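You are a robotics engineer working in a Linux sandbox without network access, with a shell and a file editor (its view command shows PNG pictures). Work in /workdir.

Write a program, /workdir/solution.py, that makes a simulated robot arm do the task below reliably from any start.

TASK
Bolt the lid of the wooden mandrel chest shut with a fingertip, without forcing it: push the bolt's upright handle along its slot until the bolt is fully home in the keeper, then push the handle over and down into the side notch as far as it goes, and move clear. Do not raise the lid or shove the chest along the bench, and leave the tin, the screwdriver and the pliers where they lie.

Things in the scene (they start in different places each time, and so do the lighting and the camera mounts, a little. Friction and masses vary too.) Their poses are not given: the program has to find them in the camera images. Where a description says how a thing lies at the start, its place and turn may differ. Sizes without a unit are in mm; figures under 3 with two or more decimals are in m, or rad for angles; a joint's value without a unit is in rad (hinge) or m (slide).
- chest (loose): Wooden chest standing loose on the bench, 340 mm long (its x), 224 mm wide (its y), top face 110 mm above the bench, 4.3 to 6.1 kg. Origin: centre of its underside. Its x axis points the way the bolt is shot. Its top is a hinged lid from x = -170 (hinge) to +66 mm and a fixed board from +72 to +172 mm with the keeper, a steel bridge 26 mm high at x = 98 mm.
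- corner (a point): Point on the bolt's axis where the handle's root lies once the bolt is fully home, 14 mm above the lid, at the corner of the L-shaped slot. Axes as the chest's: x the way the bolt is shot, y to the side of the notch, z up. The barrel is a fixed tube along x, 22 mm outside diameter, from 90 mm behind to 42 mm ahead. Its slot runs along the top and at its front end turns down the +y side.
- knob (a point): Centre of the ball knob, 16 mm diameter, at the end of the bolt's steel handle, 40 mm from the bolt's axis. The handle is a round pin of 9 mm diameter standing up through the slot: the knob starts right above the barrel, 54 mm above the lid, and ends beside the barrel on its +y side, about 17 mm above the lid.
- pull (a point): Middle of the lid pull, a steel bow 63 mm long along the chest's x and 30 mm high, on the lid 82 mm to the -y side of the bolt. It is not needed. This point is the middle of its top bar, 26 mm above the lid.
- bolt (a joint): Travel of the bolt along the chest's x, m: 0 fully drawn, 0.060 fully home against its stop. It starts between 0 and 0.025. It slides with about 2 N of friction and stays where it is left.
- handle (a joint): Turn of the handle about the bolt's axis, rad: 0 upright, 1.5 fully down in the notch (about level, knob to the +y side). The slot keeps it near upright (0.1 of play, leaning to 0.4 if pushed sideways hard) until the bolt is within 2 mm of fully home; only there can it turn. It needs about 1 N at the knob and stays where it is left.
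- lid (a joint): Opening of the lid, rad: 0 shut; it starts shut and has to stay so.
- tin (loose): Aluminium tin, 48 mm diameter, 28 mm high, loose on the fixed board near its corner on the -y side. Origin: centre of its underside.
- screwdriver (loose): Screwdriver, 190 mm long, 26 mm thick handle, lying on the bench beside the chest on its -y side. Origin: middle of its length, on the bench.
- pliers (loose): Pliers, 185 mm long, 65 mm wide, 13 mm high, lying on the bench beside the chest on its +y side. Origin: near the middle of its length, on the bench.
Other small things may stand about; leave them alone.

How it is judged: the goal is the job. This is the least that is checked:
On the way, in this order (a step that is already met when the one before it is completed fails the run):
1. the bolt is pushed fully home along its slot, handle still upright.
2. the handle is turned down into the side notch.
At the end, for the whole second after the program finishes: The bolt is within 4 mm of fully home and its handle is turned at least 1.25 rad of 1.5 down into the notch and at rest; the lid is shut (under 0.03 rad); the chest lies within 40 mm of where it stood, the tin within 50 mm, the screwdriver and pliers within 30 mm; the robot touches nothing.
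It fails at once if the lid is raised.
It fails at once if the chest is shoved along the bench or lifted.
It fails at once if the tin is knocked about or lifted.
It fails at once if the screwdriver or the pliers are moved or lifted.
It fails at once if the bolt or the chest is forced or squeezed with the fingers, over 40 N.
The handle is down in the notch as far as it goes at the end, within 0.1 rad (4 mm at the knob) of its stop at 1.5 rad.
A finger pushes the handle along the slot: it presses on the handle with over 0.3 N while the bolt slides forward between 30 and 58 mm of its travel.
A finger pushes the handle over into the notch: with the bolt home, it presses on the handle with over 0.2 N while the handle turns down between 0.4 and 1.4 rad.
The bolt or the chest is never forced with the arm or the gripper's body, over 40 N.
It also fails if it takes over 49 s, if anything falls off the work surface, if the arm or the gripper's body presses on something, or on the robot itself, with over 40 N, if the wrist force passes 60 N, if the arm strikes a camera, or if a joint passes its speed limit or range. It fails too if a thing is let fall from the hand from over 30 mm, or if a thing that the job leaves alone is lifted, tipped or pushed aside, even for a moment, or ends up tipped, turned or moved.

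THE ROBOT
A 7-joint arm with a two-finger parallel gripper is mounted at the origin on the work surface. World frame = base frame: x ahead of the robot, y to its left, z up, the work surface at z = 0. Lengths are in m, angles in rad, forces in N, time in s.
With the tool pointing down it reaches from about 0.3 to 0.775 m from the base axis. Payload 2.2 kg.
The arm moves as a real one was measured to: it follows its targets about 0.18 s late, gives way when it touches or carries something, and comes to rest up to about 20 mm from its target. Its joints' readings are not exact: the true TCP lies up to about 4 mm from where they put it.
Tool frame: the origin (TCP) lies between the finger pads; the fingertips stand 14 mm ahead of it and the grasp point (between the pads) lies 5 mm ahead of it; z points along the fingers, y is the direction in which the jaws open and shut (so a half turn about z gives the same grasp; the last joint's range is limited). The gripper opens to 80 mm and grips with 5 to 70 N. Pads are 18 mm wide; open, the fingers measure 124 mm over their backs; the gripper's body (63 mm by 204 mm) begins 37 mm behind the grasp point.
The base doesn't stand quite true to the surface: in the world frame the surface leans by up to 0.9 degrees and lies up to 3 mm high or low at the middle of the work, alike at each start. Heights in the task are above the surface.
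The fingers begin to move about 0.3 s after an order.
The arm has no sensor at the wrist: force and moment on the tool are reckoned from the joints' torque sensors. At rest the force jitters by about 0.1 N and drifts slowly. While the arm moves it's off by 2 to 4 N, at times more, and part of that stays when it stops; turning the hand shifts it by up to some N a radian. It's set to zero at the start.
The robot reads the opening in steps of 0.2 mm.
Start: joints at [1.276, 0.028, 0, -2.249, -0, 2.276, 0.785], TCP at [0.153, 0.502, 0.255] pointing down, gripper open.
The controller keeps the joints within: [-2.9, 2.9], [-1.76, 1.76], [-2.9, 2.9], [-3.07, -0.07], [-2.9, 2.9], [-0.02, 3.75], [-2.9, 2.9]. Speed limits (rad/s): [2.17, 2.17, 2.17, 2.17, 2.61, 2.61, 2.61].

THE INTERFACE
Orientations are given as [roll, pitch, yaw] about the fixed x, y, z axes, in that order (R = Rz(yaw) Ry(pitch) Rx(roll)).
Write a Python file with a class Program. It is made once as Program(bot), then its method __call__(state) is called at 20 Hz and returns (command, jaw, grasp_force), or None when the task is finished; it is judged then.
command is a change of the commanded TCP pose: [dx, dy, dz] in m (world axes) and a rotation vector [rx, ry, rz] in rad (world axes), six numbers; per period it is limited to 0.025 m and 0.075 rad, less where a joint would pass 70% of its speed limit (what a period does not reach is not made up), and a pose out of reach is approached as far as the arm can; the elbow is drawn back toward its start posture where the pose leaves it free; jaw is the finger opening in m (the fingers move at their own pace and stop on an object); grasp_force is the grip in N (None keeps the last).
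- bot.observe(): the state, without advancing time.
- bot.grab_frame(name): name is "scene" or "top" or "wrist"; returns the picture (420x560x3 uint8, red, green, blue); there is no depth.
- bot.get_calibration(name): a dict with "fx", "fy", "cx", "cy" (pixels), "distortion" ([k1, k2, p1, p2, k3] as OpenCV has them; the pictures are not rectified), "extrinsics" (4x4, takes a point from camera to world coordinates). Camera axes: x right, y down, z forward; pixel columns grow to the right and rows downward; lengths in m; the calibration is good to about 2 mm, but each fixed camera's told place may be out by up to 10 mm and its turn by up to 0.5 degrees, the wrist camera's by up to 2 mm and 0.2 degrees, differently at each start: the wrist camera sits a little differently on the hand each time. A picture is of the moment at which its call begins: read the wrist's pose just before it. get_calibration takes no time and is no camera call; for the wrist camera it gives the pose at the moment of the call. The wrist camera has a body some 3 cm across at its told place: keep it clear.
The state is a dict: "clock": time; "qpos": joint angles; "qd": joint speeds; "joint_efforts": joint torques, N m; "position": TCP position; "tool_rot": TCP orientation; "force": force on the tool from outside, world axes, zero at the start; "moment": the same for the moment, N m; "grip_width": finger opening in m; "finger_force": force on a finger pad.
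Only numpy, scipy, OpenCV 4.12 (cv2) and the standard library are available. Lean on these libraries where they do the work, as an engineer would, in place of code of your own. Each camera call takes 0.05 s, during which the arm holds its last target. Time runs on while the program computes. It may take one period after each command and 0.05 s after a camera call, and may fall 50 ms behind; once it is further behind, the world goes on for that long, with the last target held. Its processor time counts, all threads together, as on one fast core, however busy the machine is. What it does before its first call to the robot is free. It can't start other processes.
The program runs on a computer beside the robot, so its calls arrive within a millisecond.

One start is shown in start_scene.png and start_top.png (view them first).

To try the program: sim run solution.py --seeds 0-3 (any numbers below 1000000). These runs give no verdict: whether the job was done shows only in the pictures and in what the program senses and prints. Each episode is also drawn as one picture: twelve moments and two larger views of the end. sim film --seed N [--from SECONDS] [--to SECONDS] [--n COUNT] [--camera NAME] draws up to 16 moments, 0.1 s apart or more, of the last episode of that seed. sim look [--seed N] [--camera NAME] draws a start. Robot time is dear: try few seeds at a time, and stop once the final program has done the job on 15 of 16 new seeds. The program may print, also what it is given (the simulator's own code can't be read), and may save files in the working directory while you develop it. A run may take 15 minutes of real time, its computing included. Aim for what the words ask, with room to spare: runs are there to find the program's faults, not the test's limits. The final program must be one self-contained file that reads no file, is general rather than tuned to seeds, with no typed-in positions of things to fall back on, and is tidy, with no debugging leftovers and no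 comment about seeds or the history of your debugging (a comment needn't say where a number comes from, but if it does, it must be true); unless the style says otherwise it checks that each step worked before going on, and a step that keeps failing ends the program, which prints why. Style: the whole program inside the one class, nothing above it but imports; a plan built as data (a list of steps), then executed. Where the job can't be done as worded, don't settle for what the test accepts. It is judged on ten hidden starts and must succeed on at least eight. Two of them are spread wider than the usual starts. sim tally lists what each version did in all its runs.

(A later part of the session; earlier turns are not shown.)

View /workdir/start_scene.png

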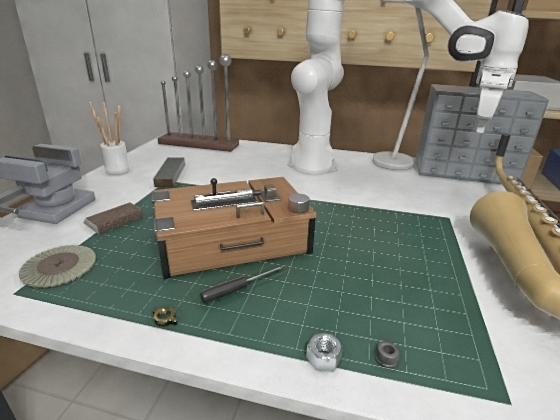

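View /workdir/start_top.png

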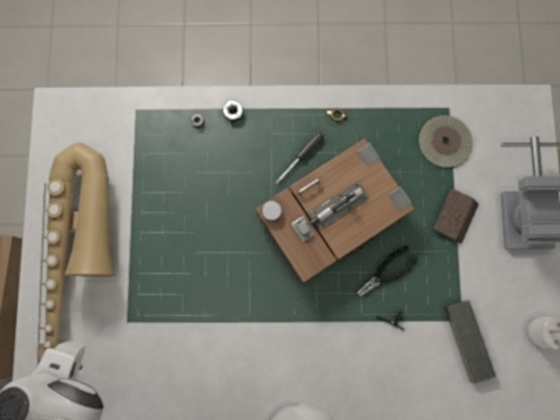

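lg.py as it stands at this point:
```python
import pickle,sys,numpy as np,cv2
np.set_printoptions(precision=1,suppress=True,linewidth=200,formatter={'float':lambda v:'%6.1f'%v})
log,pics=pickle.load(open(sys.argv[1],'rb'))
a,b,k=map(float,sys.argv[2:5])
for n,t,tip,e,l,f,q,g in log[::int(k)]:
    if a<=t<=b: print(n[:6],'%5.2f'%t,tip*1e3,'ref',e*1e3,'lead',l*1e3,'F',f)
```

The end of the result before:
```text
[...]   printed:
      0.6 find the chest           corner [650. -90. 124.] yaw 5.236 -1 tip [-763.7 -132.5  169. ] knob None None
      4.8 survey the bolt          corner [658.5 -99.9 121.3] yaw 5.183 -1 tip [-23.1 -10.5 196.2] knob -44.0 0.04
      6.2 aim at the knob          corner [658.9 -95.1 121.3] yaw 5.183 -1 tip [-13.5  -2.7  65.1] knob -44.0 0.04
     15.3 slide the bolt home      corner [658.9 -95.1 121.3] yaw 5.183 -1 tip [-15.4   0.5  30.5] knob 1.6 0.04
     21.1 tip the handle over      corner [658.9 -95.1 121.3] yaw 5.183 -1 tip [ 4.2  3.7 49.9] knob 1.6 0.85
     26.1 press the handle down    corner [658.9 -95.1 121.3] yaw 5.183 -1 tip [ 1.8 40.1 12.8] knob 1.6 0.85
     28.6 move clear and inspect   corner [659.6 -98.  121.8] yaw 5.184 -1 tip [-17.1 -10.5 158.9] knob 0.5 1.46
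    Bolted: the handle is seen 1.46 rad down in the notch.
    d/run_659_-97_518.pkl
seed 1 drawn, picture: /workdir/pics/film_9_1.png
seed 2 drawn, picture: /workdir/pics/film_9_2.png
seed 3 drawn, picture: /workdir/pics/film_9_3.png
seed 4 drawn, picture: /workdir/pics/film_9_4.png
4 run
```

```bash
cd /workdir; python3 lg.py d/run_522_190_405.pkl 4.5 24 3; echo; python3 lg.py d/run_659_-97_518.pkl 6 27 3; sim film --seed 1 --from 8 --to 24 --n 16 --camera wrist
```

```text
aim at  4.60 [ -26.3   -2.3   72.6] ref [   0.3    2.3   -8.6] lead [  -0.3    2.8   -6.3] F [   1.5   -1.8   -0.1]
aim at  4.75 [ -26.2    0.2   66.0] ref [   0.2   -0.2   -2.0] lead [  -0.4   -0.2   -0.6] F [   1.1   -2.2    0.3]
slide   4.95 [ -24.4    6.2   64.9] ref [  -5.7   -0.9   -0.9] lead [  -5.8   -0.9   -0.3] F [   1.5   -1.7    0.9]
slide   5.10 [ -25.7    5.0   64.9] ref [ -19.7   -1.3   -0.9] lead [ -21.0   -0.7   -0.7] F [   1.6   -1.0    0.9]
slide   5.25 [ -31.0    1.4   65.0] ref [ -31.8    0.3   -1.0] lead [ -38.2    3.1   -1.3] F [   1.8   -1.7    0.8]
slide   5.40 [ -47.9   -0.3   66.2] ref [ -28.1    0.7   -2.2] lead [ -37.2    4.9   -3.8] F [   2.2   -1.1    2.0]
slide   5.55 [ -68.5   -0.0   64.6] ref [ -10.5    0.0   -0.6] lead [ -18.0    4.1   -2.0] F [   1.2   -0.9    0.8]
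slide   5.70 [ -80.5    0.3   60.2] ref [   1.5   -0.3    3.8] lead [  -3.0    3.3    5.5] F [   2.1   -2.2    1.1]
slide   5.85 [ -82.1    1.2   58.8] ref [   3.1   -1.2    5.2] lead [   0.1    1.5   10.0] F [   3.0   -2.2    1.5]
slide   6.00 [ -81.7    2.9   60.1] ref [   2.7   -2.9    3.9] lead [   0.7   -2.1    9.9] F [   2.6   -3.2    0.8]
slide   6.15 [ -81.8    2.6   61.0] ref [   2.8   -2.6    3.0] lead [   2.1   -3.1   10.1] F [   2.1   -2.7    0.2]
slide   6.30 [ -82.3    0.9   61.9] ref [   3.3   -0.9    2.1] lead [   4.2   -1.1    9.8] F [   2.3   -3.0   -0.1]
slide   6.45 [ -82.3    0.1   63.1] ref [   3.3   -0.1    0.9] lead [   5.7   -0.1    8.5] F [   2.2   -3.1   -0.2]
slide   6.60 [ -81.6    0.8   64.0] ref [   2.6   -0.8    0.0] lead [   6.0   -1.4    7.4] F [   1.3   -2.7   -0.5]
slide   6.75 [ -81.1    1.4   64.1] ref [   2.1   -1.4   -0.1] lead [   6.3   -2.8    7.2] F [   1.1   -2.9   -0.1]
slide   6.90 [ -81.3    0.8   64.0] ref [   2.3   -0.8    0.0] lead [   7.5   -2.3    7.3] F [   0.8   -2.6   -0.2]
slide   7.05 [ -81.5    0.0   64.0] ref [   2.5   -0.0    0.0] lead [   9.0   -1.3    7.4] F [   0.6   -1.7    0.1]
slide   7.20 [ -81.2    0.3   64.2] ref [   2.2   -0.3   -0.2] lead [   9.6   -1.8    7.0] F [   0.9   -2.0    0.2]
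slide   7.35 [ -80.4    0.8   64.2] ref [   1.4   -0.8   -6.2] lead [   9.1   -2.9    0.6] F [   0.9   -2.2    0.6]
slide   7.50 [ -78.7    0.0   62.3] ref [  -0.3   -0.0  -10.3] lead [   6.7   -1.9   -4.7] F [   0.6   -2.6    1.4]
slide   7.65 [ -75.9   -1.9   58.6] ref [  -3.1    1.9  -12.6] lead [   1.5    1.6   -9.2] F [   0.4   -1.2    1.5]
slide   7.80 [ -74.3   -2.9   54.6] ref [  -4.7    2.9  -14.6] lead [  -2.9    4.4  -14.5] F [   0.2   -1.0    2.9]
slide   7.95 [ -75.2   -2.1   47.3] ref [  -3.8    2.1  -13.3] lead [  -3.5    4.2  -14.8] F [   1.2   -0.1    3.0]
slide   8.10 [ -76.1   -1.2   37.2] ref [  -2.9    1.2   -7.2] lead [  -3.4    3.6   -7.4] F [   0.8   -0.3    3.1]
slide   8.25 [ -76.8   -1.0   29.3] ref [  -2.2    1.0    0.7] lead [  -3.5    3.7    2.8] F [  -0.0   -1.2    2.4]
slide   8.40 [ -77.2   -1.2   27.8] ref [  -1.8    1.2    2.2] lead [  -3.8    4.4    5.2] F [   0.6   -0.7    2.8]
slide   8.55 [ -77.6   -1.0   28.1] ref [  -1.4    1.0    1.9] lead [  -3.9    4.6    5.7] F [   0.9   -1.0    2.6]
slide   8.70 [ -78.0   -0.5   28.7] ref [  -1.0    0.5    1.3] lead [  -3.7    4.2    5.5] F [   1.3   -1.3    2.0]
slide   8.85 [ -78.5   -0.1   29.2] ref [   2.8    0.1    0.8] lead [   0.0    3.7    5.1] F [   1.1   -1.7    2.0]
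slide   9.00 [ -78.4    0.4   29.3] ref [   6.0   -0.4    0.7] lead [   4.3    2.8    5.3] F [   1.1   -2.1    1.7]
slide   9.15 [ -77.8    1.9   29.4] ref [   8.6   -1.9    0.6] lead [   9.5   -0.0    5.6] F [   1.1   -1.6    1.9]
slide   9.30 [ -76.2    3.3   29.0] ref [  10.4   -3.3    1.0] lead [  14.4   -3.5    6.4] F [  -0.3   -2.2    1.8]
slide   9.45 [ -71.8    2.8   28.3] ref [   9.2   -2.8    1.7] lead [  14.8   -4.1    8.1] F [  -0.3   -0.9    1.4]
slide   9.60 [ -67.4    1.4   28.9] ref [   8.2   -1.4    1.1] lead [  14.7   -2.8    7.9] F [  -3.0   -0.2   -0.2]
slide   9.75 [ -64.2    0.5   29.0] ref [   8.3   -0.5    1.0] lead [  16.4   -1.7    8.3] F [  -3.3   -0.5    0.7]
slide   9.90 [ -60.0    0.4   29.0] ref [   7.4   -0.4    1.0] lead [  16.3   -1.9    8.7] F [  -2.4   -1.6   -0.6]
slide  10.05 [ -55.4    0.5   29.1] ref [   6.0   -0.5    0.9] lead [  15.0   -2.2    9.0] F [  -2.2   -0.7   -1.0]
slide  10.20 [ -51.5    0.2   29.5] ref [   5.4   -0.2    0.5] lead [  14.3   -2.0    8.6] F [  -2.6    0.2   -1.0]
slide  10.35 [ -48.2   -0.2   30.0] ref [   5.4    0.2   -0.0] lead [  14.5   -1.3    7.9] F [  -2.1    0.3   -1.1]
slide  10.50 [ -44.9   -0.3   30.0] ref [   5.4    0.3   -0.0] lead [  14.8   -1.0    7.8] F [  -3.3    0.2   -0.3]
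slide  10.65 [ -41.5   -0.2   30.0] ref [   5.3    0.2   -0.0] lead [  14.8   -1.0    7.8] F [  -3.3    0.1   -1.1]
slide  10.80 [ -38.1   -0.1   30.0] ref [   5.2    0.1   -0.0] lead [  14.7   -1.1    7.8] F [  -3.0    0.8   -0.9]
slide  10.95 [ -34.7   -0.1   30.0] ref [   5.1    0.1   -0.0] lead [  14.7   -1.0    7.8] F [  -3.5    0.7   -1.4]
slide  11.10 [ -31.4   -0.2   30.0] ref [   5.1    0.2   -0.0] lead [  14.8   -0.8    7.8] F [  -4.1    0.5   -1.8]
slide  11.25 [ -28.0   -0.2   30.0] ref [   5.0    0.2   -0.0] lead [  14.7   -0.8    7.8] F [  -3.1    0.8   -1.9]
slide  11.40 [ -24.7   -0.1   30.0] ref [   3.2    0.1   -0.0] lead [  12.8   -0.9    7.8] F [  -3.3    1.1   -1.6]
slide  11.55 [ -21.9   -0.1   30.0] ref [   1.9    0.1   -0.0] lead [  11.6   -0.9    7.8] F [  -3.3    1.6   -1.7]
slide  11.70 [ -20.2   -0.2   30.0] ref [   1.7    0.2   -0.0] lead [  11.4   -0.6    7.8] F [  -2.8    1.5   -2.1]
slide  11.85 [ -18.8   -0.3   30.0] ref [   1.8    0.3   -0.0] lead [  11.4   -0.4    7.8] F [  -2.4    1.6   -2.2]
slide  12.00 [ -17.3   -0.2   30.0] ref [   1.8    0.2   -0.0] lead [  11.5   -0.4    7.8] F [  -2.4    1.8   -2.4]
slide  12.15 [ -16.8   -0.3   30.0] ref [   2.8    0.3   -0.0] lead [  12.4   -0.1    7.8] F [  -3.2    2.0   -2.1]
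slide  12.30 [ -16.7   -0.4   30.0] ref [   4.2    0.4   -0.0] lead [  13.8    0.2    7.7] F [  -4.1    1.8   -2.3]
slide  12.45 [ -16.6   -0.4   30.1] ref [   5.6    0.4   -0.1] lead [  15.3    0.4    7.7] F [  -4.7    1.8   -2.5]
slide  12.60 [ -16.5   -0.4   30.1] ref [   7.0    0.4   -0.1] lead [  16.7    0.6    7.6] F [  -5.6    1.6   -2.4]
slide  12.75 [ -16.4   -0.4   30.1] ref [   8.4    0.4   -0.1] lead [  18.1    0.8    7.5] F [  -6.3    1.3   -2.5]
slide  12.90 [ -16.3   -0.5   30.1] ref [   9.8    0.5   -0.1] lead [  19.5    1.0    7.5] F [  -7.3    1.3   -2.9]
slide  13.05 [ -16.3   -0.5   30.1] ref [  11.3    0.5   -0.1] lead [  20.9    1.3    7.4] F [  -7.9    1.3   -2.9]
slide  13.20 [ -16.2   -0.5   30.1] ref [  12.7    0.5   -0.1] lead [  22.4    1.5    7.4] F [  -8.5    1.2   -3.1]
tip th 13.35 [ -16.2   -0.6   30.1] ref [  -5.3    0.4   -0.1] lead [   4.2    1.3    7.4] F [  -8.5    2.0   -3.1]
tip th 13.50 [ -16.9   -1.7   30.1] ref [  -8.3    1.7   -0.1] lead [  -0.4    3.7    7.3] F [  -1.4    1.4    0.1]
tip th 13.65 [ -17.1   -1.8   30.5] ref [  -8.0    1.8   -0.5] lead [  -4.4    4.6    6.6] F [   0.3    1.0    0.3]
tip th 13.80 [ -18.2   -1.5   32.4] ref [  -7.0    1.5   -2.4] lead [  -6.9    4.9    3.1] F [   0.5    0.9   -0.8]
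tip th 13.95 [ -20.4   -1.3   34.6] ref [  -4.8    1.3   -4.6] lead [  -6.1    5.2   -2.1] F [   1.0   -0.4   -1.3]
tip th 14.10 [ -22.2   -1.0   34.0] ref [  -3.0    1.0   -4.0] lead [  -4.9    5.3   -3.2] F [   1.0   -0.7   -0.2]
tip th 14.25 [ -22.9   -0.6   30.9] ref [  -2.2   -1.3   -0.9] lead [  -4.9    3.2    0.6] F [   0.3   -0.4    0.9]
tip th 14.40 [ -23.8   -0.4   29.1] ref [  -1.3   -7.4    0.9] lead [  -4.3   -3.5    3.5] F [   1.0   -1.0    0.6]
tip th 14.55 [ -25.3   -2.8   29.0] ref [   0.1  -10.8    1.0] lead [  -2.4   -8.4    4.1] F [   0.9   -0.5   -0.2]
tip th 14.70 [ -27.6   -7.1   28.9] ref [   2.4  -12.2    1.1] lead [   1.8  -11.9    4.6] F [   0.3    0.1   -0.2]
tip th 14.85 [ -30.2  -12.6   28.7] ref [   5.0  -12.5    1.3] lead [   7.6  -14.1    5.5] F [  -0.2   -0.1    0.0]
tip th 15.00 [ -31.0  -19.3   27.2] ref [   5.8  -11.7    2.8] lead [  11.4  -14.3    8.8] F [   0.3    0.3    0.1]
tip th 15.15 [ -28.7  -26.4   26.9] ref [   3.5   -4.6    3.1] lead [  10.0   -7.4   10.7] F [   1.5    0.1    0.3]
tip th 15.30 [ -26.4  -30.5   29.3] ref [   4.1   -0.5   -0.5] lead [  10.3   -2.9    6.6] F [   0.5   -0.6   -1.5]
tip th 15.45 [ -24.6  -31.5   31.1] ref [   6.5    0.5   -4.0] lead [  12.8   -1.5    1.4] F [   0.2    0.4   -0.9]
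tip th 15.60 [ -20.9  -33.2   28.9] ref [   7.0    2.2   -3.7] lead [  13.7    1.9    1.5] F [   0.6   -0.2   -0.7]
tip th 15.75 [ -16.5  -33.7   25.7] ref [   6.9    2.7   -2.2] lead [  13.6    3.7    3.7] F [   0.3   -1.9   -0.3]
tip th 15.90 [ -12.2  -32.2   23.6] ref [   6.8    1.2   -1.8] lead [  13.7    2.2    4.7] F [   0.6   -2.9   -1.4]
tip th 16.05 [  -7.8  -30.9   22.5] ref [   6.7   -0.1   -2.5] lead [  13.7    0.5    3.9] F [   1.2   -3.1   -0.1]
tip th 16.20 [  -3.6  -31.2   21.3] ref [   2.4    0.2   -1.3] lead [   9.4    0.9    4.7] F [   1.6   -2.2    0.2]
tip th 16.35 [  -0.9  -31.9   20.3] ref [  -0.0    3.1   -0.3] lead [   6.5    4.5    5.6] F [   1.4   -2.0    0.1]
tip th 16.50 [  -0.4  -31.6   20.3] ref [  -0.1    6.1   -0.3] lead [   6.1    8.5    5.5] F [   1.3   -2.4    0.1]
tip th 16.65 [   0.5  -28.8   20.5] ref [  -0.6    6.6   -0.5] lead [   4.8    9.8    5.1] F [   1.4   -3.7    0.4]
tip th 16.80 [   1.6  -25.6   20.7] ref [  -1.3    6.7   -0.7] lead [   3.0   10.7    4.4] F [   1.5   -4.5    1.2]
tip th 16.95 [   1.7  -24.1   21.0] ref [  -1.0    8.5   -1.0] lead [   2.7   14.7    3.5] F [   1.4   -5.1    0.7]
tip th 17.10 [   2.5  -21.5   21.4] ref [  -1.4    9.1   -1.4] lead [   1.3   17.5    2.5] F [   1.2   -5.0    0.7]
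tip th 17.25 [   4.2  -16.6   22.2] ref [  -2.7    7.6   -2.2] lead [  -1.9   16.7    0.4] F [   0.6   -5.2    0.5]
tip th 17.40 [   5.5  -11.9   22.9] ref [  -3.6    6.2   -2.9] lead [  -5.0   15.3   -1.9] F [   1.0   -4.1   -0.2]
tip th 17.55 [   5.0   -8.4   22.3] ref [  -2.7    6.0   -2.3] lead [  -5.4   15.4   -2.2] F [   2.1   -4.3    1.0]
tip th 17.70 [   4.2   -5.1   21.3] ref [  -1.5    6.0   -1.3] lead [  -4.7   15.9   -1.3] F [   1.7   -4.9    0.7]
tip th 17.85 [   3.8   -1.7   20.3] ref [  -0.9    3.7   -0.3] lead [  -4.4   14.0   -0.2] F [   1.0   -5.2    1.2]
tip th 18.00 [   3.6    1.2   19.1] ref [  -0.8    0.7    1.3] lead [  -4.5   10.8    2.3] F [   1.4   -5.3    1.0]
tip th 18.15 [   2.8    2.4   19.1] ref [  -0.3   -1.1    5.9] lead [  -3.6    8.6    7.6] F [   1.7   -4.5    1.0]
tip th 18.30 [   1.0    3.5   20.8] ref [   1.0   -3.1   12.2] lead [  -1.2    5.3   15.0] F [   1.8   -2.5    0.2]
tip th 18.45 [  -1.3    4.9   24.0] ref [   2.7   -5.7   17.8] lead [   2.9    0.2   23.9] F [   2.5   -2.9   -0.1]
tip th 18.60 [  -1.5    5.0   30.9] ref [   2.5   -6.6   18.1] lead [   4.1   -3.6   27.8] F [   1.3   -1.7   -1.4]
tip th 18.75 [  -0.5    3.5   43.0] ref [   1.3   -5.5    9.0] lead [   3.2   -4.5   18.4] F [   1.2    0.2   -1.5]
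press  18.90 [  -0.6    1.2   53.9] ref [   1.4    4.1   -1.9] lead [   3.8    4.4    3.9] F [   1.8    0.3   -0.5]
press  19.05 [  -0.6    0.9   56.1] ref [   1.4   11.8   -4.1] lead [   4.5   13.8   -0.7] F [   1.7    0.8   -1.0]
press  19.20 [   1.5    4.1   55.5] ref [  -0.7    8.7   -3.5] lead [   1.4   14.3   -1.4] F [   1.4   -0.4    0.8]
press  19.35 [   4.9    9.3   53.9] ref [  -4.1    3.5   -1.9] lead [  -5.1   10.2   -0.1] F [   0.5    0.1    0.3]
press  19.50 [   4.3   12.3   52.8] ref [  -3.5    0.5   -0.8] lead [  -6.0    6.4    1.1] F [   1.8    0.3    0.5]
press  19.65 [   2.1   13.7   52.2] ref [  -1.2   -0.9   -0.2] lead [  -3.5    4.0    1.7] F [   2.3    0.1    0.3]
press  19.80 [   1.4   14.1   51.8] ref [  -0.5   -1.4   -3.1] lead [  -2.7    2.8   -1.1] F [   2.9   -0.1    0.2]
press  19.95 [   1.5   14.0   51.0] ref [  -0.7   -1.2   -5.7] lead [  -3.3    2.4   -4.3] F [   2.7    0.1    0.6]
press  20.10 [   2.0   13.5   48.4] ref [  -1.2    0.4   -5.8] lead [  -4.4    3.9   -5.2] F [   2.4    0.2    0.3]
press  20.25 [   2.7   12.7   44.4] ref [  -1.8    4.4   -3.5] lead [  -6.1    8.6   -2.8] F [   2.3   -0.0    0.3]
press  20.40 [   1.9   13.1   41.6] ref [  -1.1    7.0   -2.5] lead [  -5.7   12.9   -1.6] F [   1.9   -0.5   -0.3]
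press  20.55 [   0.0   15.3   40.3] ref [   0.8    7.8   -3.3] lead [  -2.8   15.5   -2.6] F [   2.1   -0.3   -0.1]
press  20.70 [   0.1   19.7   38.8] ref [   0.7    6.2   -3.9] lead [  -2.4   14.4   -3.8] F [   2.6   -0.4    1.1]
press  20.85 [   1.5   24.3   36.4] ref [  -0.7    4.2   -4.0] lead [  -4.6   11.9   -3.9] F [   2.8   -0.5    0.6]
press  21.00 [   1.6   27.0   34.2] ref [  -0.8    3.9   -4.3] lead [  -5.2   11.6   -4.5] F [   2.8   -0.6    1.5]
press  21.15 [   1.4   29.0   32.3] ref [  -0.6    4.1   -5.0] lead [  -5.2   12.3   -5.9] F [   3.3   -0.2    1.0]
press  21.30 [   1.3   31.5   29.6] ref [  -0.5    3.6   -5.1] lead [  -5.3   12.0   -6.5] F [   2.3   -0.6    1.4]
press  21.45 [   1.2   34.2   26.3] ref [  -0.4    2.7   -4.6] lead [  -5.3   10.9   -5.9] F [   2.5   -0.7    2.0]
press  21.60 [   1.1   36.4   22.9] ref [  -0.3    2.1   -4.2] lead [  -5.3   10.0   -5.2] F [   2.0   -0.3    2.4]
press  21.75 [   1.0   38.0   20.1] ref [  -0.2    1.4   -3.8] lead [  -5.2    9.2   -4.8] F [   2.1   -0.8    2.3]
press  21.90 [   0.8   39.2   17.5] ref [  -0.0    0.2   -2.7] lead [  -5.0    7.9   -3.8] F [   1.9   -0.9    2.8]
press  22.05 [   0.8   40.0   15.5] ref [   0.0   -0.6   -2.2] lead [  -4.9    6.7   -3.2] F [   2.1   -0.6    2.0]
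press  22.20 [   0.6   40.4   14.2] ref [   0.2   -0.9   -2.4] lead [  -4.6    5.8   -3.4] F [   2.2   -0.5    2.1]
press  22.35 [   0.4   40.5   13.1] ref [   0.4   -1.1   -2.8] lead [  -4.1    5.1   -3.8] F [   2.0   -0.3    2.6]
press  22.50 [   0.2   40.7   11.8] ref [   0.6   -1.3   -3.1] lead [  -3.5    4.3   -4.1] F [   2.0   -0.3    2.7]
press  22.65 [   0.0   40.8   10.5] ref [   0.8   -1.4   -3.2] lead [  -2.9    3.5   -4.3] F [   1.8   -0.7    3.0]
press  22.80 [  -0.1   40.9    9.9] ref [   0.9   -1.5   -4.1] lead [  -2.3    2.7   -5.1] F [   2.3   -0.9    4.8]
press  22.95 [  -0.1   40.9    9.9] ref [   0.9   -1.5   -5.6] lead [  -1.9    2.1   -6.6] F [   2.2   -0.9    4.9]
press  23.10 [  -0.1   40.9    9.8] ref [   1.0   -1.5   -7.0] lead [  -1.5    1.4   -8.1] F [   2.5   -1.3    5.7]
press  23.25 [  -0.1   40.9    9.7] ref [   1.0   -1.5   -8.4] lead [  -1.0    0.7   -9.5] F [   2.8   -1.3    6.4]
press  23.40 [  -0.2   41.0    9.6] ref [   1.0   -1.5   -9.9] lead [  -0.5   -0.1  -10.9] F [   3.0   -1.6    7.1]
move c 23.55 [  -0.2   41.0    9.5] ref [   0.0   -0.0    7.1] lead [  -2.0    2.2    6.3] F [   2.7   -2.1    8.1]
move c 23.70 [  -0.4   41.1   10.1] ref [   0.2   -0.1   22.6] lead [  -1.7    2.0   24.0] F [   1.3   -1.4    2.3]
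move c 23.85 [  -2.1   42.0   15.0] ref [   1.9   -1.0   35.1] lead [   1.4    0.4   43.4] F [   1.1    0.3   -0.8]
move c 24.00 [  -3.4   42.7   32.4] ref [   3.2   -1.8   28.6] lead [   4.8   -1.5   41.0] F [  -0.2   -1.1   -2.3]
< truncated lines 131-143 >
....2    0.5] F [   3.7    5.0   -0.7]
slide   7.95 [ -72.8   -2.3   65.2] ref [   1.8    2.3   -1.2] lead [   6.0    3.5   -0.0] F [   3.0    5.4   -0.7]
slide   8.10 [ -71.9   -2.7   65.1] ref [   0.9    2.7   -1.1] lead [   5.1    5.2   -0.3] F [   2.7    5.5   -0.9]
slide   8.25 [ -72.0   -2.5   64.6] ref [   1.0    2.5   -0.6] lead [   5.6    6.1    0.0] F [   2.5    5.9   -0.6]
slide   8.40 [ -72.6   -2.0   63.9] ref [   1.6    2.0    0.1] lead [   7.2    6.4    1.0] F [   2.5    5.8   -0.5]
slide   8.55 [ -72.7   -1.9   63.6] ref [   1.7    1.9    0.4] lead [   8.1    7.0    1.7] F [   2.5    5.7   -0.7]
slide   8.70 [ -71.8   -1.4   63.9] ref [   0.8    1.4   -3.9] lead [   7.3    7.1   -2.7] F [   2.7    5.4   -0.8]
slide   8.85 [ -71.2   -1.0   63.3] ref [   0.2    1.0   -9.3] lead [   6.5    6.9   -9.1] F [   3.0    4.6   -0.6]
slide   9.00 [ -71.1   -0.4   58.5] ref [   0.1    0.4  -10.5] lead [   6.4    6.3  -11.2] F [   3.3    4.7    0.4]
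slide   9.15 [ -70.9    0.4   50.9] ref [  -0.1   -0.4   -8.9] lead [   6.2    5.1   -9.0] F [   2.7    4.9    1.6]
slide   9.30 [ -70.6    0.8   43.6] ref [  -0.4   -0.8   -7.6] lead [   5.6    4.1   -6.7] F [   2.9    3.6    1.5]
slide   9.45 [ -70.2    1.0   38.4] ref [  -0.8   -1.0   -8.4] lead [   4.7    3.3   -7.3] F [   2.8    3.4    2.5]
slide   9.60 [ -70.0    1.4   34.0] ref [  -1.0   -1.4   -4.0] lead [   3.9    2.2   -3.7] F [   3.3    3.3    2.5]
slide   9.75 [ -70.0    1.6   30.3] ref [  -1.0   -1.6   -0.3] lead [   3.4    1.2    0.1] F [   3.8    3.9    1.7]
slide   9.90 [ -70.1    1.7   29.4] ref [  -0.9   -1.7    0.6] lead [   3.1    0.3    1.6] F [   4.1    4.0    1.9]
slide  10.05 [ -70.0    1.7   29.4] ref [  -1.0   -1.7    0.6] lead [   2.6   -0.5    1.8] F [   3.8    4.0    1.7]
slide  10.20 [ -69.9    1.7   29.4] ref [  -1.1   -1.7    0.6] lead [   2.0   -1.2    2.1] F [   3.7    4.1    1.7]
slide  10.35 [ -69.9    1.7   29.4] ref [  -1.1   -1.7    0.6] lead [   1.5   -1.9    2.5] F [   3.8    4.1    1.7]
slide  10.50 [ -70.0    1.7   29.3] ref [  -1.0   -1.7    0.7] lead [   1.1   -2.7    2.8] F [   3.8    3.9    1.9]
slide  10.65 [ -70.1    1.6   29.2] ref [  -0.9   -1.6    0.8] lead [   0.8   -3.4    3.4] F [   3.8    4.0    1.8]
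slide  10.80 [ -70.2    1.4   28.8] ref [  -0.8   -1.4    1.2] lead [   0.6   -3.7    4.5] F [   3.8    3.9    1.6]
slide  10.95 [ -70.2    1.2   28.5] ref [  -0.8   -1.2    1.5] lead [   0.3   -3.9    5.6] F [   3.4    4.1    1.7]
slide  11.10 [ -70.3    1.2   28.4] ref [  -0.7   -1.2    1.6] lead [   0.1   -4.4    6.4] F [   3.4    4.1    1.7]
slide  11.25 [ -70.3    1.2   28.5] ref [   1.5   -1.2    1.5] lead [   2.0   -5.0    7.0] F [   3.3    4.1    1.7]
slide  11.40 [ -69.9    0.9   28.9] ref [   4.3   -0.9    1.1] lead [   5.0   -5.1    6.9] F [   2.7    4.2    1.4]
slide  11.55 [ -67.7   -0.2   29.5] ref [   5.4    0.2    0.5] lead [   6.5   -3.5    6.4] F [   2.1    4.3    0.6]
slide  11.70 [ -64.7   -1.9   29.6] ref [   5.7    1.9    0.4] lead [   7.3   -0.5    6.5] F [   1.9    5.0   -0.0]
slide  11.85 [ -62.3   -3.3   29.5] ref [   6.6    3.3    0.5] lead [   9.2    3.0    6.7] F [   1.9    5.5    0.2]
slide  12.00 [ -61.3   -3.6   29.7] ref [   8.9    3.6    0.3] lead [  14.0    5.2    6.6] F [   0.8    5.2   -0.9]
slide  12.15 [ -60.6   -3.6   30.0] ref [  11.5    3.6   -0.0] lead [  20.4    6.7    6.1] F [  -0.6    5.3   -2.0]
slide  12.30 [ -56.6   -2.9   30.9] ref [  10.7    2.9   -0.9] lead [  22.2    7.0    4.6] F [  -0.6    4.7   -2.0]
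slide  12.45 [ -49.7   -1.9   30.8] ref [   7.1    1.9   -0.8] lead [  18.2    6.6    4.2] F [  -1.5    4.1   -0.9]
slide  12.60 [ -44.0   -0.9   30.7] ref [   4.6    0.9   -0.7] lead [  14.8    5.6    4.0] F [  -1.8    3.9   -0.8]
slide  12.75 [ -41.1   -0.1   30.7] ref [   5.0    0.1   -0.7] lead [  15.2    4.6    3.8] F [  -1.5    3.4   -0.1]
slide  12.90 [ -38.8    0.3   30.7] ref [   6.0   -0.3   -0.7] lead [  17.1    4.0    3.5] F [  -1.6    3.3   -0.2]
slide  13.05 [ -35.4    0.3   30.6] ref [   5.9   -0.3   -0.6] lead [  17.4    3.8    3.3] F [  -2.0    3.2   -0.0]
slide  13.20 [ -31.3    0.4   30.6] ref [   5.1   -0.4   -0.6] lead [  16.4    3.5    3.1] F [  -2.3    3.9    1.1]
slide  13.35 [ -27.7    0.4   30.6] ref [   4.7   -0.4   -0.6] lead [  15.7    3.2    2.8] F [  -2.3    4.2    1.5]
slide  13.50 [ -24.6    0.5   30.5] ref [   3.1   -0.5   -0.5] lead [  14.3    2.9    2.6] F [  -2.2    4.0    1.1]
slide  13.65 [ -22.2    0.6   30.5] ref [   2.2   -0.6   -0.5] lead [  13.3    2.6    2.4] F [  -2.4    4.5    1.2]
slide  13.80 [ -20.5    0.6   30.5] ref [   2.0   -0.6   -0.5] lead [  13.2    2.3    2.2] F [  -2.3    4.7    0.8]
slide  13.95 [ -19.1    0.6   30.5] ref [   2.1   -0.6   -0.5] lead [  13.3    2.0    2.1] F [  -2.2    5.0    1.0]
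slide  14.10 [ -17.7    0.6   30.5] ref [   2.2   -0.6   -0.5] lead [  13.4    1.7    1.9] F [  -1.9    5.0    1.4]
slide  14.25 [ -16.2    0.6   30.5] ref [   2.2   -0.6   -0.5] lead [  13.4    1.5    1.7] F [  -2.1    5.5    0.9]
slide  14.40 [ -16.0    0.6   30.5] ref [   3.5   -0.6   -0.5] lead [  14.7    1.2    1.4] F [  -3.4    5.2    1.2]
slide  14.55 [ -15.9    0.6   30.5] ref [   4.9   -0.6   -0.5] lead [  16.1    1.0    1.2] F [  -4.0    5.3    1.6]
slide  14.70 [ -15.8    0.6   30.5] ref [   6.3   -0.6   -0.5] lead [  17.5    0.7    1.0] F [  -4.7    5.2    1.9]
slide  14.85 [ -15.7    0.5   30.5] ref [   7.7   -0.5   -0.5] lead [  18.9    0.5    0.7] F [  -5.3    5.1    2.1]
slide  15.00 [ -15.6    0.5   30.5] ref [   9.1   -0.5   -0.5] lead [  20.3    0.3    0.5] F [  -5.8    5.0    2.3]
slide  15.15 [ -15.5    0.5   30.5] ref [  10.5   -0.5   -0.5] lead [  21.7    0.1    0.2] F [  -6.1    4.8    2.5]
slide  15.30 [ -15.4    0.5   30.5] ref [  11.9   -0.5   -0.5] lead [  23.1   -0.1   -0.0] F [  -6.9    4.9    2.4]
tip th 15.45 [ -15.5    0.6   30.5] ref [  -5.3   -0.4   -0.3] lead [   5.8    0.2    0.5] F [  -6.3    4.0    2.9]
tip th 15.60 [ -16.2    1.0   30.5] ref [  -8.2   -1.0   -0.5] lead [   1.2   -1.0    0.1] F [  -0.7    4.4    1.1]
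tip th 15.75 [ -16.6    1.0   30.3] ref [  -7.8   -1.0   -0.3] lead [  -2.5   -1.5    0.2] F [   1.3    5.3    1.0]
tip th 15.90 [ -17.8    0.8   29.3] ref [  -6.6   -0.8    0.7] lead [  -4.6   -1.6    1.7] F [   2.4    4.9    1.7]
tip th 16.05 [ -20.2    1.0   27.7] ref [  -4.2   -1.0    2.3] lead [  -3.2   -2.3    5.0] F [   2.8    4.7    1.1]
tip th 16.20 [ -21.9    1.5   26.8] ref [  -2.5   -1.5    3.2] lead [  -2.0   -3.7    7.7] F [   2.6    3.7    0.7]
tip th 16.35 [ -22.2    1.7   27.2] ref [  -2.2   -1.7    2.8] lead [  -2.5   -4.7    8.4] F [   3.0    3.1    0.3]
tip th 16.50 [ -22.6    1.2   28.7] ref [  -1.8   -3.1    1.3] lead [  -2.8   -6.5    7.0] F [   2.5    3.7    0.3]
tip th 16.65 [ -23.2    0.2   29.8] ref [  -1.2   -7.9    0.2] lead [  -2.5  -11.8    5.6] F [   2.3    4.6   -0.3]
tip th 16.80 [ -25.0   -2.5   29.4] ref [   0.6  -11.0    0.6] lead [   0.1  -16.2    6.3] F [   3.0    5.0    0.2]
tip th 16.95 [ -26.5   -7.5   28.8] ref [   2.1  -11.9    1.2] lead [   3.1  -18.9    7.7] F [   2.4    3.9    0.3]
tip th 17.10 [ -25.5  -14.7   29.3] ref [   1.1  -10.5    0.7] lead [   2.3  -17.9    7.5] F [   1.2    4.1    0.4]
tip th 17.25 [ -23.9  -22.2   30.2] ref [  -0.5   -8.8   -0.2] lead [  -0.1  -15.6    6.0] F [   2.6    3.6   -0.1]
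tip th 17.40 [ -24.1  -28.2   30.5] ref [  -0.3   -2.8   -0.5] lead [   0.0   -9.3    5.3] F [   2.4    4.7    0.3]
tip th 17.55 [ -25.4  -31.3   30.4] ref [   3.9    0.3   -1.5] lead [   5.1   -5.8    4.2] F [   2.3    5.3    0.3]
tip th 17.70 [ -25.3  -31.9   30.3] ref [   8.0    0.9   -3.2] lead [  10.7   -4.8    2.0] F [   1.9    5.7    0.4]
tip th 17.85 [ -22.8  -33.3   30.4] ref [   9.7    2.3   -5.1] lead [  14.3   -1.8   -1.5] F [   0.9    5.2    0.6]
tip th 18.00 [ -18.9  -35.7   30.3] ref [  10.0    4.7   -6.8] lead [  16.4    3.5   -5.6] F [   0.7    4.6    0.3]
tip th 18.15 [ -15.2  -37.3   27.8] ref [  10.6    6.3   -6.1] lead [  19.1    8.6   -6.3] F [   1.7    4.3    1.3]
tip th 18.30 [ -10.5  -35.8   24.0] ref [  10.1    4.8   -4.0] lead [  20.1    8.7   -4.1] F [   2.6    3.0    0.4]
tip th 18.45 [  -4.4  -32.6   20.6] ref [   4.0    1.6   -0.6] lead [  14.1    5.2    0.0] F [   2.9    3.6    0.7]
tip th 18.60 [  -0.0  -31.0   18.6] ref [  -0.1    2.2    1.4] lead [   8.9    5.1    3.1] F [   3.1    3.0    0.0]
tip th 18.75 [   1.0  -30.2   19.0] ref [  -0.8    4.7    1.0] lead [   7.3    7.9    3.0] F [   2.5    2.2   -0.0]
tip th 18.90 [   2.1  -28.5   20.7] ref [  -1.5    6.3   -0.7] lead [   5.5   10.4    0.5] F [   3.1    2.0   -0.0]
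tip th 19.05 [   2.5  -25.4   21.1] ref [  -1.5    6.4   -1.1] lead [   4.5   11.3   -0.7] F [   3.5    1.6    0.1]
tip th 19.20 [   2.1  -21.1   19.9] ref [  -0.6    5.5    0.1] lead [   5.1   10.4    0.9] F [   3.4    0.9    1.6]
tip th 19.35 [   2.1  -17.8   20.3] ref [  -0.2    5.4   -0.3] lead [   5.2   10.4    0.3] F [   3.1    1.1    0.1]
tip th 19.50 [   2.1  -14.9   20.3] ref [   0.2    5.9   -0.3] lead [   5.5   11.4    0.2] F [   2.6    1.4    0.8]
tip th 19.65 [   2.1  -11.4   20.0] ref [   0.6    5.6   -0.0] lead [   6.1   11.5    0.5] F [   1.5    1.8    0.5]
tip th 19.80 [   2.3   -8.5   19.5] ref [   0.8    6.1    0.5] lead [   6.4   12.5    1.4] F [   0.8    0.5    1.0]
tip th 19.95 [   2.4   -5.9   19.1] ref [   1.1    6.8    0.9] lead [   7.1   14.3    2.3] F [  -0.4    0.4    0.6]
tip th 20.10 [   3.1   -2.4   18.7] ref [   0.5    4.3    1.3] lead [   6.5   12.5    3.6] F [   0.9    0.4   -0.3]
tip th 20.25 [   4.5    1.5   19.2] ref [  -0.9    0.4    1.1] lead [   4.3    8.0    3.5] F [   0.8    1.1    0.0]
tip th 20.40 [   5.2    3.2   20.0] ref [  -1.9   -1.9    5.0] lead [   2.3    4.6    7.4] F [   1.3    1.9   -0.4]
tip th 20.55 [   5.4    3.9   20.7] ref [  -2.6   -3.6   12.3] lead [   0.6    1.6   16.1] F [   1.6    2.6   -0.4]
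tip th 20.70 [   5.6    5.1   23.4] ref [  -3.3   -5.9   18.5] lead [  -1.5   -3.3   26.1] F [   1.5    3.5   -1.5]
tip th 20.85 [   5.0    4.8   31.8] ref [  -3.3   -6.4   17.2] lead [  -2.6   -6.4   27.6] F [   2.8    3.3   -0.6]
tip th 21.00 [   4.4    4.0   45.6] ref [  -2.8   -6.0    6.4] lead [  -3.1   -8.4   14.7] F [   0.3    2.3   -0.7]
press  21.15 [   3.9    3.3   55.7] ref [  -2.3    2.0   -3.7] lead [  -3.5   -2.6    0.3] F [   0.2    1.1    0.5]
press  21.30 [   3.0    2.5   55.9] ref [  -1.4   10.3   -3.9] lead [  -3.1    6.7   -1.3] F [   1.2    1.2    0.7]
press  21.45 [   0.2    3.9   54.0] ref [   1.4    8.9   -2.0] lead [   1.2    9.6    0.4] F [   1.4    1.4    1.6]
press  21.60 [  -3.1    6.7   52.3] ref [   4.6    6.1   -0.3] lead [   7.8   10.0    2.5] F [   0.6    1.3    1.6]
press  21.75 [  -2.0   10.3   52.4] ref [   3.6    2.5   -0.4] lead [   8.2    6.3    2.3] F [   0.2    1.4    2.2]
press  21.90 [  -0.3   12.9   52.5] ref [   1.9   -0.1   -0.5] lead [   6.6    2.7    1.9] F [  -0.2    1.7    2.4]
press  22.05 [   0.2   13.6   51.9] ref [   1.4   -0.8    0.1] lead [   6.6    1.3    2.8] F [  -0.1    2.2    2.4]
press  22.20 [   0.2   13.5   51.7] ref [   1.4   -0.8    0.3] lead [   7.3    1.1    3.3] F [  -0.1    2.1    2.5]
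press  22.35 [   0.3   13.4   51.7] ref [   1.3   -0.6   -0.8] lead [   7.7    0.9    2.2] F [  -0.3    2.5    2.4]
press  22.50 [   0.8   13.1   51.8] ref [   0.8   -0.3   -4.3] lead [   7.3    1.2   -1.6] F [  -0.4    2.7    2.4]
press  22.65 [   1.1   12.5   50.5] ref [   0.5    0.2   -6.2] lead [   7.1    2.1   -4.5] F [  -0.1    3.0    2.5]
press  22.80 [   0.8   11.8   46.8] ref [   0.8    3.2   -4.8] lead [   8.0    5.7   -3.4] F [   0.4    3.5    2.6]
press  22.95 [   0.8   11.8   43.0] ref [   0.8    6.3   -2.6] lead [   8.4   10.2   -0.7] F [   1.6    3.8    1.8]
press  23.10 [   2.5   14.3   41.0] ref [  -0.9    6.9   -2.6] lead [   5.7   11.8   -0.7] F [   1.4    3.4    2.5]
press  23.25 [   4.1   17.7   39.7] ref [  -2.5    6.4   -3.4] lead [   2.3   12.1   -1.7] F [   1.5    1.9    3.0]
press  23.40 [   3.4   21.5   37.6] ref [  -1.8    5.3   -3.6] lead [   2.5   11.2   -2.0] F [   2.3    1.2    2.4]
press  23.55 [   1.6   25.3   35.2] ref [  -0.0    4.1   -3.6] lead [   4.9    9.8   -1.9] F [   2.9    2.1    2.5]
press  23.70 [   1.5   27.8   33.3] ref [   0.1    3.8   -4.2] lead [   5.1    9.6   -3.0] F [   2.1    0.9    2.2]
press  23.85 [   1.8   30.0   31.1] ref [  -0.2    3.9   -4.7] lead [   4.7   10.0   -3.8] F [   2.0    1.0    2.6]
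press  24.00 [   1.7   32.2   28.2] ref [  -0.1    3.6   -4.6] lead [   4.8   10.0   -3.9] F [   1.4    0.6    3.0]
press  24.15 [   1.6   34.3   25.0] ref [  -0.0    3.2   -4.3] lead [   4.8    9.8   -3.4] F [   2.2    0.4    2.9]
press  24.30 [   1.7   36.2   22.0] ref [  -0.1    2.8   -4.3] lead [   4.7    9.5   -3.3] F [   2.1    1.2    2.8]
press  24.45 [   1.7   37.8   19.4] ref [  -0.1    1.6   -3.6] lead [   4.6    8.6   -2.7] F [   1.5    1.0    2.5]
press  24.60 [   1.7   38.9   16.9] ref [  -0.1    0.6   -2.6] lead [   4.5    7.6   -1.7] F [   1.7    1.7    2.2]
press  24.75 [   1.7   39.4   15.3] ref [  -0.1    0.1   -2.5] lead [   4.5    7.1   -1.6] F [   1.8    2.4    2.5]
press  24.90 [   1.7   39.6   14.4] ref [  -0.1   -0.1   -3.2] lead [   4.5    6.7   -2.2] F [   1.7    2.7    2.3]
press  25.05 [   1.7   39.8   13.5] ref [  -0.1   -0.4   -3.7] lead [   4.5    6.2   -2.8] F [   1.4    2.5    2.7]
press  25.20 [   1.7   39.9   13.3] ref [  -0.1   -0.5   -5.0] lead [   4.4    5.8   -4.1] F [   1.1    1.7    3.8]
press  25.35 [   1.7   40.0   13.2] ref [  -0.1   -0.5   -6.5] lead [   4.3    5.5   -5.5] F [   1.0    1.3    4.1]
press  25.50 [   1.8   40.0   13.1] ref [  -0.2   -0.6   -7.9] lead [   4.2    5.2   -6.9] F [   0.7    0.8    4.9]
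press  25.65 [   1.8   40.1   13.0] ref [  -0.2   -0.6   -9.3] lead [   4.1    4.9   -8.3] F [   0.4    0.4    5.7]
press  25.80 [   1.8   40.1   12.9] ref [  -0.2   -0.7  -10.7] lead [   3.9    4.5   -9.7] F [  -0.0   -0.0    6.6]
press  25.95 [   1.8   40.1   12.9] ref [  -0.2   -0.7  -12.1] lead [   3.8    4.2  -11.2] F [  -0.4   -0.4    7.5]
move c 26.10 [   1.8   40.2   12.8] ref [  -0.0   -0.0    3.5] lead [   4.1    5.1    4.4] F [  -0.8   -0.8    8.2]
move c 26.25 [   2.0   40.4   13.5] ref [  -0.2   -0.2   17.1] lead [   3.9    4.7   18.9] F [   1.5    2.3    1.5]
move c 26.40 [   3.1   42.1   16.8] ref [  -1.3   -2.0   32.1] lead [   1.8    1.5   38.9] F [   0.9    2.0   -2.3]
move c 26.55 [   4.9   44.9   31.1] ref [  -3.1   -4.8   32.1] lead [  -2.0   -4.5   43.8] F [   1.9    2.6   -1.7]
move c 26.70 [   4.4   44.3   54.7] ref [  -2.7   -4.6   12.8] lead [  -2.7   -6.1   22.6] F [   0.8    2.2   -1.1]
move c 26.85 [   3.4   43.0   73.2] ref [  -3.5   -9.2    5.2] lead [  -3.9  -11.7    8.1] F [   0.5    3.0   -0.4]
move c 27.00 [   2.5   41.6   76.9] ref [  -5.7  -18.4   21.2] lead [  -6.9  -23.8   23.5] F [   0.8    3.8   -1.2]
picture: /workdir/pics/part_1_1.png
```

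View /workdir/pics/part_1_1.png

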